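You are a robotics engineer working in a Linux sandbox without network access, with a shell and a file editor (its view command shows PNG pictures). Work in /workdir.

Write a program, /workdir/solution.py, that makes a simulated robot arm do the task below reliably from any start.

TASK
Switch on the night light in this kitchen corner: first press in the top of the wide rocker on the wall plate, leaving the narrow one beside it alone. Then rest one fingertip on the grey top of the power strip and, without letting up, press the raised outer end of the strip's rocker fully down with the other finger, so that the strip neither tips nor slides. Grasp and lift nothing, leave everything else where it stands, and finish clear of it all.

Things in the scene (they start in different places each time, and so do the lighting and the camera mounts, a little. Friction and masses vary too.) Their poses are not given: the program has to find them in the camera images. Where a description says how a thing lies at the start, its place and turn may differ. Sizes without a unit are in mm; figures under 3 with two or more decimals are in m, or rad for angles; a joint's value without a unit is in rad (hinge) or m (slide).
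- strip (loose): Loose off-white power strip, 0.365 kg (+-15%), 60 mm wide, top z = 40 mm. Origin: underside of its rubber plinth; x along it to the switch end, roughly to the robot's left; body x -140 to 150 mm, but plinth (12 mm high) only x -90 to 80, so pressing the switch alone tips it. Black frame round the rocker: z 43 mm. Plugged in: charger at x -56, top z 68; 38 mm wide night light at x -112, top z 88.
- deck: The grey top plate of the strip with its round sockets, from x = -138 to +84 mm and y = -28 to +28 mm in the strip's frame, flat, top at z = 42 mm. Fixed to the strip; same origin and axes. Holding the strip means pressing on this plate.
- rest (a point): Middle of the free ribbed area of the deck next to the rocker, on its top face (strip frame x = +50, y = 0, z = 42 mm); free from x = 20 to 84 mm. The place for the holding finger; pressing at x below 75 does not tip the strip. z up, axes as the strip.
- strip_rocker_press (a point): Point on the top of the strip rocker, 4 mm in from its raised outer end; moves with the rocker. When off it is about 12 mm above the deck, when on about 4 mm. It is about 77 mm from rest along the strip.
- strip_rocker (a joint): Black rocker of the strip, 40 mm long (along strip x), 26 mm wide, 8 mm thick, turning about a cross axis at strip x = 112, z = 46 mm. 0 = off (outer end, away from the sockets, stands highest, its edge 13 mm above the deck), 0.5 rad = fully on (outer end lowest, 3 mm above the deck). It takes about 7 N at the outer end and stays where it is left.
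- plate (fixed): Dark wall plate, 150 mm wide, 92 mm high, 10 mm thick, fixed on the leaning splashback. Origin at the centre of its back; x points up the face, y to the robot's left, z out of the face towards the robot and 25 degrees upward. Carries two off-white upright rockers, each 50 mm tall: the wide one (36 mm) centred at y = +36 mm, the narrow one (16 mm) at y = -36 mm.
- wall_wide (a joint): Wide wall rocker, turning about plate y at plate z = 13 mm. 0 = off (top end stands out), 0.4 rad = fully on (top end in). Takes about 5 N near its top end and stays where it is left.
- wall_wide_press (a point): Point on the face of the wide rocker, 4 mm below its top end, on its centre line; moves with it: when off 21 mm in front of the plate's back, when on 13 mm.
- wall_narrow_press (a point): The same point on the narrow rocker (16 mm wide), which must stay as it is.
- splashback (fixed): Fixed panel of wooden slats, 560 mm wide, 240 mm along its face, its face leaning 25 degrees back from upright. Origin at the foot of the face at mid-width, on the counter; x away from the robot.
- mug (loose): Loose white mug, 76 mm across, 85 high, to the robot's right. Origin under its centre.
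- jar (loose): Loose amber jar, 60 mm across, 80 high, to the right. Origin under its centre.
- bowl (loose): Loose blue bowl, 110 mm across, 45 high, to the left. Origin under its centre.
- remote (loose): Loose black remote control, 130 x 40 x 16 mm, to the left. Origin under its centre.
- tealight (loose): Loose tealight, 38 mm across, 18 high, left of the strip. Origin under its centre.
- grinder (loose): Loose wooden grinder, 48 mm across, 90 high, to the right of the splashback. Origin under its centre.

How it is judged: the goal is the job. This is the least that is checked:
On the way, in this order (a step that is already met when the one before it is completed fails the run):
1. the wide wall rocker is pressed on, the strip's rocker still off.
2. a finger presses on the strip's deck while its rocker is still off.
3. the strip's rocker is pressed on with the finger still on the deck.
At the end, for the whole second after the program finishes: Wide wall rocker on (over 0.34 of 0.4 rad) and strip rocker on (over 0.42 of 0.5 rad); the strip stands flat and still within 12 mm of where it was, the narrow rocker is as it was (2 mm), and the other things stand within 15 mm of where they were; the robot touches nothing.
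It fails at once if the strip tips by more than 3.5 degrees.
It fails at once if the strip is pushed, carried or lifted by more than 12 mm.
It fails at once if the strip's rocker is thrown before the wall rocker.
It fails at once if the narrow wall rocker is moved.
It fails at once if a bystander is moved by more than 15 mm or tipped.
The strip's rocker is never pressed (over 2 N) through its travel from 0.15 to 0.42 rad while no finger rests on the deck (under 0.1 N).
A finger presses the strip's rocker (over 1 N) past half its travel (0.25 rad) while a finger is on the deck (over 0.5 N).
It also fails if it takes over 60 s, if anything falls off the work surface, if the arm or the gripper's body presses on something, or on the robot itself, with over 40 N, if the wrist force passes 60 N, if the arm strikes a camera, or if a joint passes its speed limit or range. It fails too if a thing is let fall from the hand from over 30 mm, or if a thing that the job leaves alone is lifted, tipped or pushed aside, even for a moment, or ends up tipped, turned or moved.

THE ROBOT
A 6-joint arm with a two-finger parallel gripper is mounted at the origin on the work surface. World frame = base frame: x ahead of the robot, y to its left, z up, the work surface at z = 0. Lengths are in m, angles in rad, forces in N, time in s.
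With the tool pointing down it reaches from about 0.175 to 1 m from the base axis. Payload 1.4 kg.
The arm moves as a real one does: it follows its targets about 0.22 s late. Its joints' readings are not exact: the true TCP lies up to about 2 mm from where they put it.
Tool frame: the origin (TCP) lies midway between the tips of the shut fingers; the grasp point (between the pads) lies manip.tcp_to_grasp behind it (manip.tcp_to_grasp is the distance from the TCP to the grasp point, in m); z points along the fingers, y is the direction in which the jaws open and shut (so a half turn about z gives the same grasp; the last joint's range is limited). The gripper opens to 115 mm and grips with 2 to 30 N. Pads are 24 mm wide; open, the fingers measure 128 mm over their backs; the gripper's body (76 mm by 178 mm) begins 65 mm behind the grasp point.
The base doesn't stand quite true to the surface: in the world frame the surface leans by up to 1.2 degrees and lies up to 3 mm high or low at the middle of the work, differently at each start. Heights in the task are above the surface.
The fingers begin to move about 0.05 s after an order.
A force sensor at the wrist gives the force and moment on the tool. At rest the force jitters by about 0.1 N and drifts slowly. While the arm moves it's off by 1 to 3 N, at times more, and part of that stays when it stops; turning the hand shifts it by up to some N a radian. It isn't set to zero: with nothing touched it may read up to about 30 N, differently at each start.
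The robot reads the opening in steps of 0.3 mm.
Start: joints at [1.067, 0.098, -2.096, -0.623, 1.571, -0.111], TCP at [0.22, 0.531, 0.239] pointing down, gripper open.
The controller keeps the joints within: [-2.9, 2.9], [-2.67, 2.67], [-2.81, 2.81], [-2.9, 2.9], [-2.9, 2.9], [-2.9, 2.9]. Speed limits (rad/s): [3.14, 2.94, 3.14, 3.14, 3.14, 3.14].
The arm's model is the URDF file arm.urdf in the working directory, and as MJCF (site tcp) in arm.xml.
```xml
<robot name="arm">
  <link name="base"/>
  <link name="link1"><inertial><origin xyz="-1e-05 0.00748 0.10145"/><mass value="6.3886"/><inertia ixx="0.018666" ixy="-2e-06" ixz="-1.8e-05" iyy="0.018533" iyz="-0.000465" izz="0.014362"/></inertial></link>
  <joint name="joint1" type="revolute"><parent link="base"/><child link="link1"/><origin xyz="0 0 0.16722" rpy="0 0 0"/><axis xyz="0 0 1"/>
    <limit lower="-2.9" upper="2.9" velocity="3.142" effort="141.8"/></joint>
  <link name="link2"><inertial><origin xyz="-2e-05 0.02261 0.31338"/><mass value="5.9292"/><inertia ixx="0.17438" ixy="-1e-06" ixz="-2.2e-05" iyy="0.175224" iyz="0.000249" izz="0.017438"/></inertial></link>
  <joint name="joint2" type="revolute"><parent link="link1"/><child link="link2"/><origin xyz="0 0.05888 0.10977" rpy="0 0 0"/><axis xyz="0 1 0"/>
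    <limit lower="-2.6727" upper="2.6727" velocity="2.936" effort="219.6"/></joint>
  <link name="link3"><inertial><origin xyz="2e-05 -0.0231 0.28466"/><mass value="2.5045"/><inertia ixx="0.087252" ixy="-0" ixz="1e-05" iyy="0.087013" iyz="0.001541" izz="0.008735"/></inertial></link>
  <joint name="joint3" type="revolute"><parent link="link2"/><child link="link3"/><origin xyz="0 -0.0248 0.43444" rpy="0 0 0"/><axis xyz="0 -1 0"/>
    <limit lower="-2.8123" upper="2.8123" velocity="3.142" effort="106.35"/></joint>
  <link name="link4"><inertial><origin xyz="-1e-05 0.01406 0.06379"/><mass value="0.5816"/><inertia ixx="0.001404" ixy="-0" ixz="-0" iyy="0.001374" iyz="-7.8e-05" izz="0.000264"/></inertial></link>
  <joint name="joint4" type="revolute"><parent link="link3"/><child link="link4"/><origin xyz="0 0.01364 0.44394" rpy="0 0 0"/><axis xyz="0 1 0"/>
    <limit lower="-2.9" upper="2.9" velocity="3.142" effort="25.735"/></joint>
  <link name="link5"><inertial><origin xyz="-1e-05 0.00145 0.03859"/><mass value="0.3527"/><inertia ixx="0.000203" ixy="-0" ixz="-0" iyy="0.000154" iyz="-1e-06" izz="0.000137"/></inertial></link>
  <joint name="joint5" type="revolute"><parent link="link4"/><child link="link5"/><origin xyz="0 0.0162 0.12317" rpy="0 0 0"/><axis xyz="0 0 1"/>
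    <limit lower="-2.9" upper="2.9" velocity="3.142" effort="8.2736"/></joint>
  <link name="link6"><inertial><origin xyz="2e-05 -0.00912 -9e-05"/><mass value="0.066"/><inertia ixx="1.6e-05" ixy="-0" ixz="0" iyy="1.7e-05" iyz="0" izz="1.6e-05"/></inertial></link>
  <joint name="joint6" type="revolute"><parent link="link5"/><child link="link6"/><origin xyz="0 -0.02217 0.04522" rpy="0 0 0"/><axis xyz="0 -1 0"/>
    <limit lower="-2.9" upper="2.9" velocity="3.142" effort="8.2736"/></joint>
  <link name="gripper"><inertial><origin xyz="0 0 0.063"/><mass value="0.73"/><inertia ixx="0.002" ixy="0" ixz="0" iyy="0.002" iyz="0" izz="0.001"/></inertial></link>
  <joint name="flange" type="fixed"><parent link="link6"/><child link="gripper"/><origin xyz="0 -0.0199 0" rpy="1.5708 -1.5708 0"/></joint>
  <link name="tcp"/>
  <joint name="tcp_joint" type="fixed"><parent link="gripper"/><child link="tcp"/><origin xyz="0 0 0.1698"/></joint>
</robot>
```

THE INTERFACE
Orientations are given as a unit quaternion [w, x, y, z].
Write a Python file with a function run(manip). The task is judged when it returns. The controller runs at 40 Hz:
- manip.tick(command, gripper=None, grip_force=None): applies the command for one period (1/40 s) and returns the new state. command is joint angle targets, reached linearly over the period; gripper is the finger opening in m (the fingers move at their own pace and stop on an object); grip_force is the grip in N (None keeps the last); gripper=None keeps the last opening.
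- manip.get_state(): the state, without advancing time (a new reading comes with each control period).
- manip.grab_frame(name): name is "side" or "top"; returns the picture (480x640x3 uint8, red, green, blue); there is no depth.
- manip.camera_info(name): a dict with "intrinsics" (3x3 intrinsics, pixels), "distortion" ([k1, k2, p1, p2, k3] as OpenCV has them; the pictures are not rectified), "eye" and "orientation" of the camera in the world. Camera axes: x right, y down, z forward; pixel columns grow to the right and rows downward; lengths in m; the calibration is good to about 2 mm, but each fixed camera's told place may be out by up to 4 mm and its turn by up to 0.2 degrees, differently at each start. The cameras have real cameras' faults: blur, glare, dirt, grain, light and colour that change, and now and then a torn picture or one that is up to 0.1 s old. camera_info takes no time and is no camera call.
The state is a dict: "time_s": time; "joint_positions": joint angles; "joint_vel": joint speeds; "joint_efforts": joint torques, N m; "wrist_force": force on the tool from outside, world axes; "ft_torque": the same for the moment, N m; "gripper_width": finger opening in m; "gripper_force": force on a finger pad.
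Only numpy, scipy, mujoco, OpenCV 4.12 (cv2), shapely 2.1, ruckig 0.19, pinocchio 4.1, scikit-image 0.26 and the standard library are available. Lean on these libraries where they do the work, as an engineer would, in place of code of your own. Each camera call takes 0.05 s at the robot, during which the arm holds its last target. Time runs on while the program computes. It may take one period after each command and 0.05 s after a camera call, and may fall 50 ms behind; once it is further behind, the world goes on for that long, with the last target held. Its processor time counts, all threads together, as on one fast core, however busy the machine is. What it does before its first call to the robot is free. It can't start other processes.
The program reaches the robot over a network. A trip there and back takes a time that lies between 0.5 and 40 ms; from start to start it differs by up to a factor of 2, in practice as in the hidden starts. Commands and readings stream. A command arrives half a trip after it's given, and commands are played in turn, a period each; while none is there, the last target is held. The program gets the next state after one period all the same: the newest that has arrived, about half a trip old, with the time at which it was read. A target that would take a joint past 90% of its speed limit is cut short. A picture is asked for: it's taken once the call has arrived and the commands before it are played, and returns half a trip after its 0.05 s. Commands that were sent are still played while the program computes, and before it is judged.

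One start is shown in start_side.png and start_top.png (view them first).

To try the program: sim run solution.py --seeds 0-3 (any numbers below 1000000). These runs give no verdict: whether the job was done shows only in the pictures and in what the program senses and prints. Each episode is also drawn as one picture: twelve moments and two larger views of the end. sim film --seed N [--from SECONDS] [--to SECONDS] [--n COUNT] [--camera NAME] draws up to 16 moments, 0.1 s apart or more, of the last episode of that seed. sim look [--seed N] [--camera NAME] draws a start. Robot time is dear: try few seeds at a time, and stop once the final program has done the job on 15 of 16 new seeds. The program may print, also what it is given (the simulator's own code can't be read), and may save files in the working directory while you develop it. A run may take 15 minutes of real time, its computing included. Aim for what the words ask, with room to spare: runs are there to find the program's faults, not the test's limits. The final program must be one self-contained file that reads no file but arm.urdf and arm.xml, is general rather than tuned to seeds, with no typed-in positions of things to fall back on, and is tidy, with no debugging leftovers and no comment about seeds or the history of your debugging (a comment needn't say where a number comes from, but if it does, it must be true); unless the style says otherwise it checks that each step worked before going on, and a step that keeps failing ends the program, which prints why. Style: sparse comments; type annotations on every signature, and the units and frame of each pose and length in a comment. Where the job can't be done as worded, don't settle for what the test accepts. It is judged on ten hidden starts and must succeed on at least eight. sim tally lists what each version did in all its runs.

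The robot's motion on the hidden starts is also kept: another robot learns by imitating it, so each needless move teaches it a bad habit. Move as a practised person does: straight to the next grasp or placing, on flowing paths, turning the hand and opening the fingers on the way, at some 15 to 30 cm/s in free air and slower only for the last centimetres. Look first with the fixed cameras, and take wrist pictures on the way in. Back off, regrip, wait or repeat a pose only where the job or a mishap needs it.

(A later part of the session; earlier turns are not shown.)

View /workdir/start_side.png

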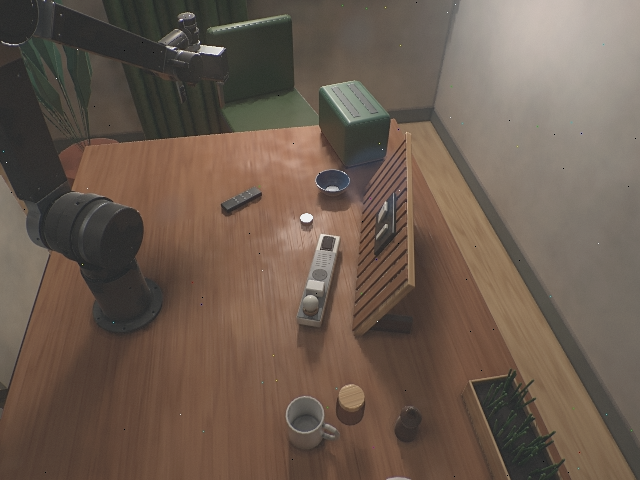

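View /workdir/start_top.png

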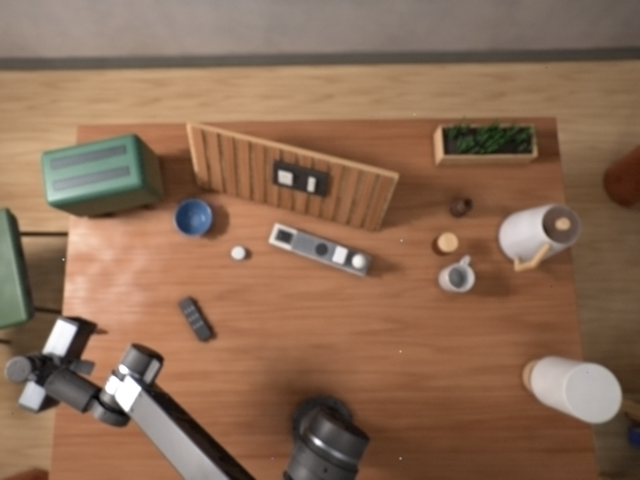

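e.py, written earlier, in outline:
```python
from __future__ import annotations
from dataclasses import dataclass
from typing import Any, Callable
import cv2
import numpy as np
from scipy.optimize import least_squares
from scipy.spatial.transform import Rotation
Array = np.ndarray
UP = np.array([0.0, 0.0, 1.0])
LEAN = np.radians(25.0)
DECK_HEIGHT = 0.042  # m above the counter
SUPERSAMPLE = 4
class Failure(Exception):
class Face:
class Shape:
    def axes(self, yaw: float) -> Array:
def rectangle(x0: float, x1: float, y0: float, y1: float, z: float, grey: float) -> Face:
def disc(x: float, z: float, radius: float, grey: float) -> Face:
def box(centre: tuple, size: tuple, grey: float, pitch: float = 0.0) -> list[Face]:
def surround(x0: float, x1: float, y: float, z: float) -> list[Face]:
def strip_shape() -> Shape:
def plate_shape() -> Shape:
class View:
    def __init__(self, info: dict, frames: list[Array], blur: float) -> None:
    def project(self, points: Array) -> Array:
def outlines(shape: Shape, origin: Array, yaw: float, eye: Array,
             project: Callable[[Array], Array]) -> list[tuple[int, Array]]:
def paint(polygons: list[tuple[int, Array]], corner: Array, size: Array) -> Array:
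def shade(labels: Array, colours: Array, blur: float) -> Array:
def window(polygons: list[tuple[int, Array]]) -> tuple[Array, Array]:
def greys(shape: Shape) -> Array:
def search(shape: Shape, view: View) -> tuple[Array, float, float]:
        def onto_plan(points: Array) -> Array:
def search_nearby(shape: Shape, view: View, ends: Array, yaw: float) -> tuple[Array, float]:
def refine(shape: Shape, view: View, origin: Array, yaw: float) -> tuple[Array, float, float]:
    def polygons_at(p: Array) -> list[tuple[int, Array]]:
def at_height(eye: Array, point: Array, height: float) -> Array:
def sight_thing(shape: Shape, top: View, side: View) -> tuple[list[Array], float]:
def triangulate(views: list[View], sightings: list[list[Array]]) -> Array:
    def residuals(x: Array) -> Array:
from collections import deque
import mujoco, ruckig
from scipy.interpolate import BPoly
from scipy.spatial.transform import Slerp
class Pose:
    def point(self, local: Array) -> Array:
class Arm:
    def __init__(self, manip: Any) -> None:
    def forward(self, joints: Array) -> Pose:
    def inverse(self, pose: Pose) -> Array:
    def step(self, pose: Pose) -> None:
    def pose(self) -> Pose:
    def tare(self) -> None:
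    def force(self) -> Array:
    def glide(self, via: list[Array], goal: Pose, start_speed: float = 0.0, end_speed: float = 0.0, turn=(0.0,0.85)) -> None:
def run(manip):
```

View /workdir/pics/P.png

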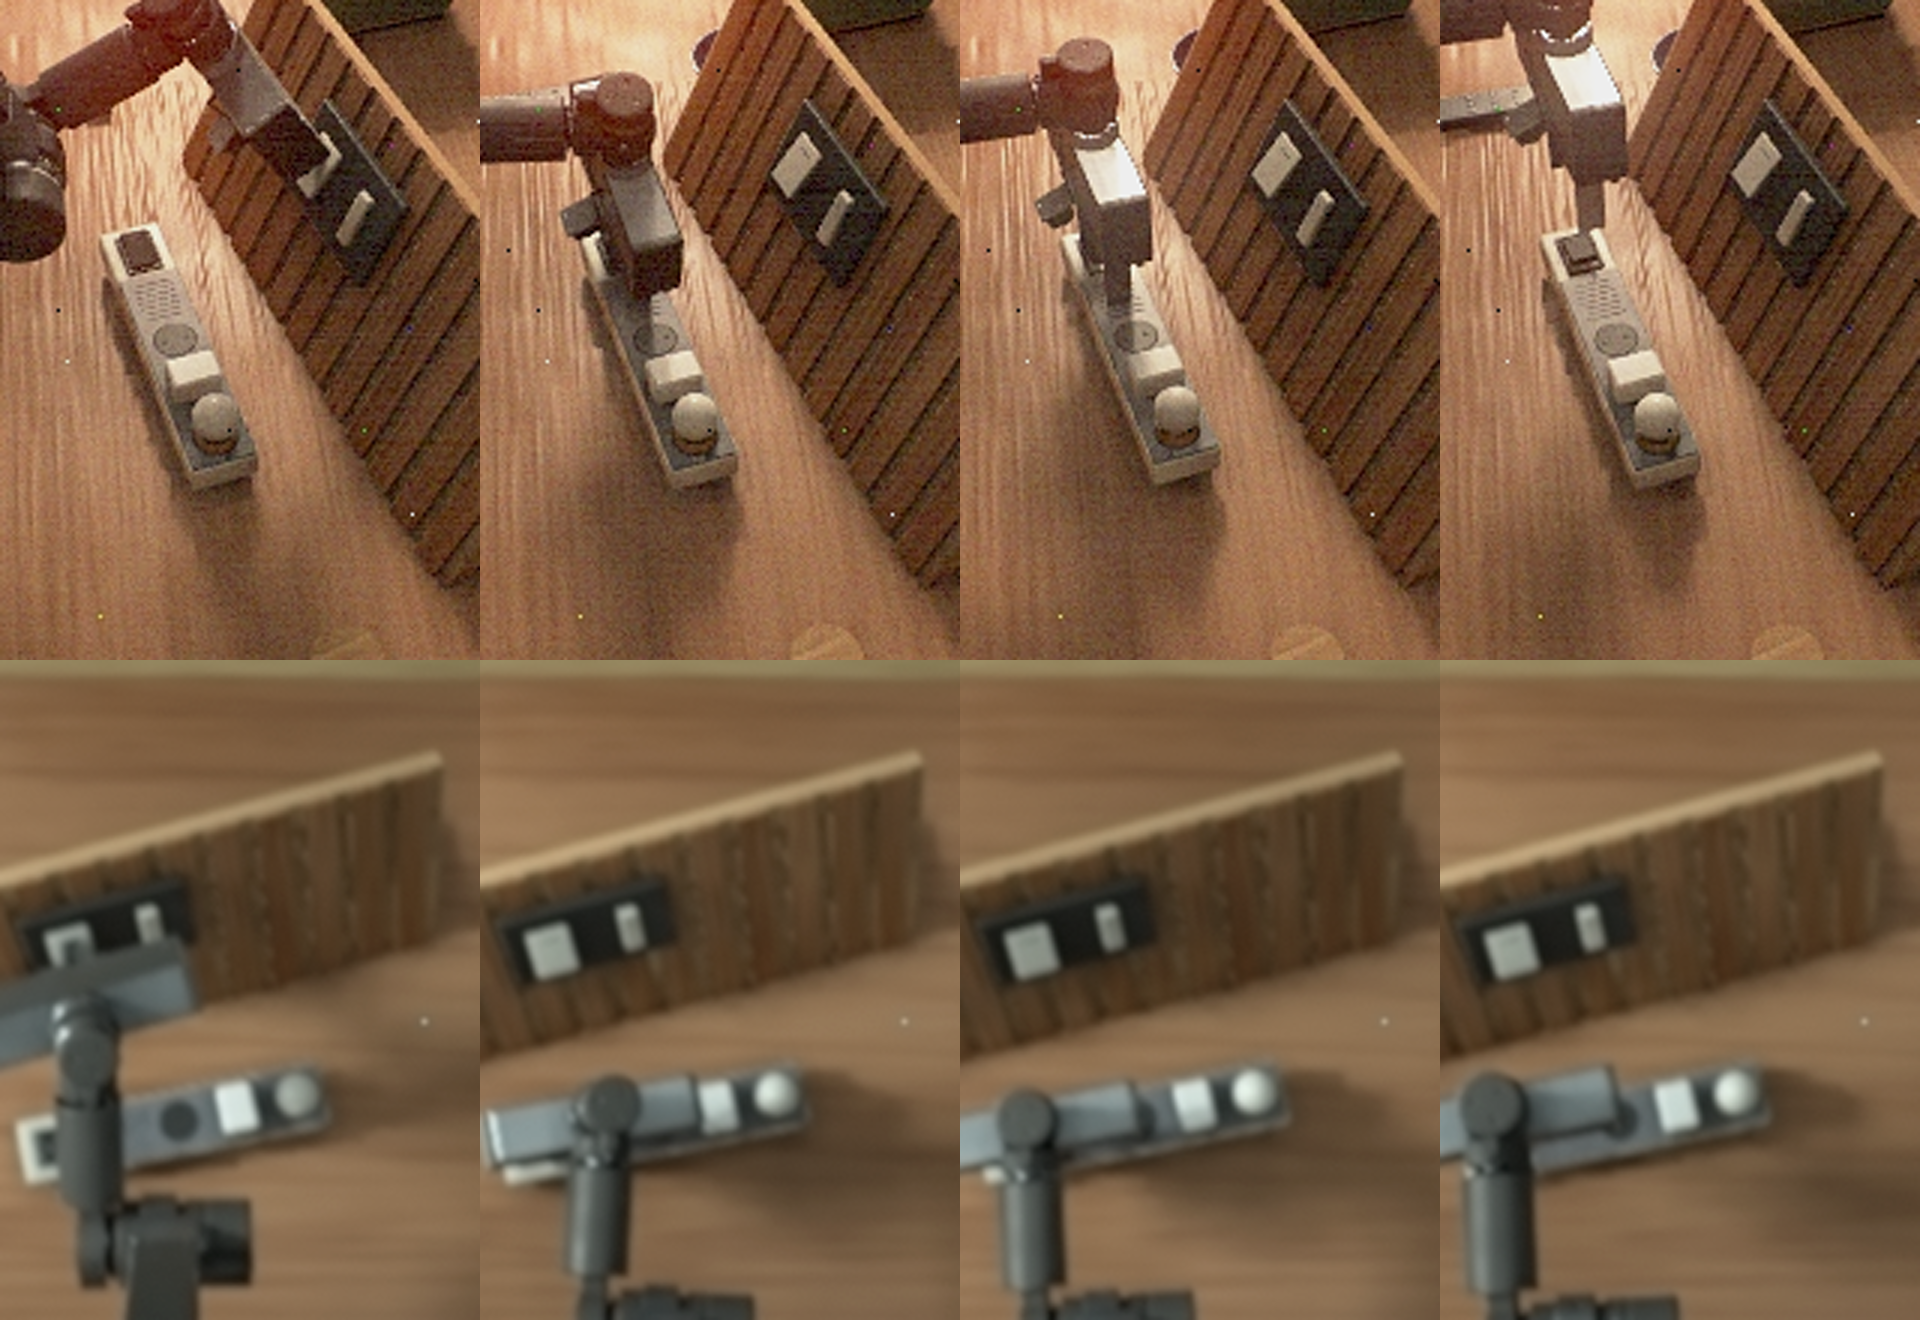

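```bash
cd /workdir; cp last.pkl exp1.pkl; cat > idn.py <<'E'
from e import *
import pickle
np.set_printoptions(precision=3,suppress=True,linewidth=200)
class M:
    def get_state(s): return dict(joint_positions=[1.067, 0.098, -2.096, -0.623, 1.571, -0.111],gripper_width=.1,wrist_force=np.zeros(3),ft_torque=np.zeros(3))
a=Arm(M());L=pickle.load(open('exp1.pkl','rb'))['log'];Q=[];T=[];Js=[]
for r in L:
    qc=a.inverse(Pose(r[2:5],Rotation.from_quat(r[5:9])));a.joints=qc
    p=Pose(r[9:12],Rotation.from_quat(r[12:16]));qm=a.inverse(p)
    J=np.zeros((6,6));mujoco.mj_comPos(a.model,a.data);mujoco.mj_jacSite(a.model,a.data,J[:3],J[3:],0)
    w=r[16:22]-r[22:28]; m=w[3:]+np.cross(p.rotation.apply([0,0,-.1698]),w[:3])
    Q.append(np.r_[qc,qm]);T.append(J.T@np.r_[w[:3],m]);Js.append(J)
Q=np.array(Q);T=np.array(T)
for tag in(2,5,7):
    i=np.where(L[:,1]==tag)[0][-4:];dq=(Q[i,6:]-Q[i,:6]).mean(0);print(tag,Q[i[0],:6],dq*1e3,T[i].mean(0),T[i].mean(0)/dq)
from scipy.signal import lfilter
i=np.where(L[:,1]==0)[0]
for j in range(6):
    u=Q[i,j]-Q[0,j];y=Q[i,6+j]-Q[0,6+j];t=np.arange(len(u))/40
    def f(x):
        v=np.interp(t-x[0],t,u,left=0)
        for tau in x[1:]:
            al=np.exp(-.025/abs(tau));v=lfilter([1-al],[1,-al],v)
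        return v-y
    r=least_squares(f,[.05,.1,.05]);print(j,r.x,np.abs(r.fun).max())
for i in np.where(L[:,1]==5)[0][-1:]: print(Js[i])
for tag in (1,4,6):
  i=np.where(L[:,1]==tag)[0][30:];print(tag,np.std(L[i,28]),L[i,29][:20])
E
python idn.py
```

View /workdir/pics/film_13_4.png

```text
2 [ 0.026  0.419 -2.378 -1.734  1.702 -0.231] [-0.316 -3.072 -4.154 -7.211 -0.707 -0.088] [-0.655 -8.523 -5.923 -2.467 -0.248 -0.004] [2075.486 2774.235 1425.895  342.047  350.443   41.138]
5 [-0.03   0.289 -2.55  -1.213  1.784 -0.253] [ 0.035 -2.478 -0.737 -1.383 -0.05   1.69 ] [ 0.845 -6.825 -3.157 -0.269  0.026  0.723] [24426.237  2754.292  4285.496   194.426  -515.027   427.521]
7 [ 0.074  0.338 -2.554 -1.319  1.581 -0.143] [-0.023 -3.759 -0.64  -4.521  6.863 -0.384] [  3.744 -10.389  -3.204  -1.339   1.9     0.261] [-159688.919    2763.588    5004.647     296.061     276.887    -679.159]
0 [0.106 0.074 0.074] 0.0009017493877137017
1 [0.15  0.055 0.055] 0.004412795502897235
2 [0.129 0.061 0.061] 0.004657351183230796
3 [0.1   0.114 0.04 ] 0.0006149405417111816
4 [0.119 0.13  0.001] 0.0007117654868682571
5 [0.122 0.13  0.001] 0.0010702956115757542
[[-0.096 -0.222  0.639 -0.215  0.009  0.   ]
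 [ 0.417  0.007 -0.019  0.007  0.207  0.   ]
 [ 0.    -0.413  0.291 -0.157  0.045  0.   ]
 [ 0.     0.03  -0.03   0.03   0.998 -0.044]
 [ 0.     1.    -1.     1.    -0.03   0.213]
 [ 1.     0.     0.     0.    -0.052 -0.976]]
1 2.168404344971009e-19 [0. 0. 0. 0. 0. 0. 0. 0. 0. 0. 0. 0. 0. 0. 0. 0. 0. 0. 0. 0.]
4 0.0 [0. 0. 0. 0. 0. 0. 0. 0. 0. 0. 0. 0. 0. 0. 0. 0. 0. 0. 0. 0.]
6 0.000132509971868641 [12.886 12.873 12.856 12.843 12.828 12.811 12.798 12.784 12.77  12.754 12.74  12.725 12.711 12.697 12.682 12.669 12.654 12.638 12.625 12.607]
```

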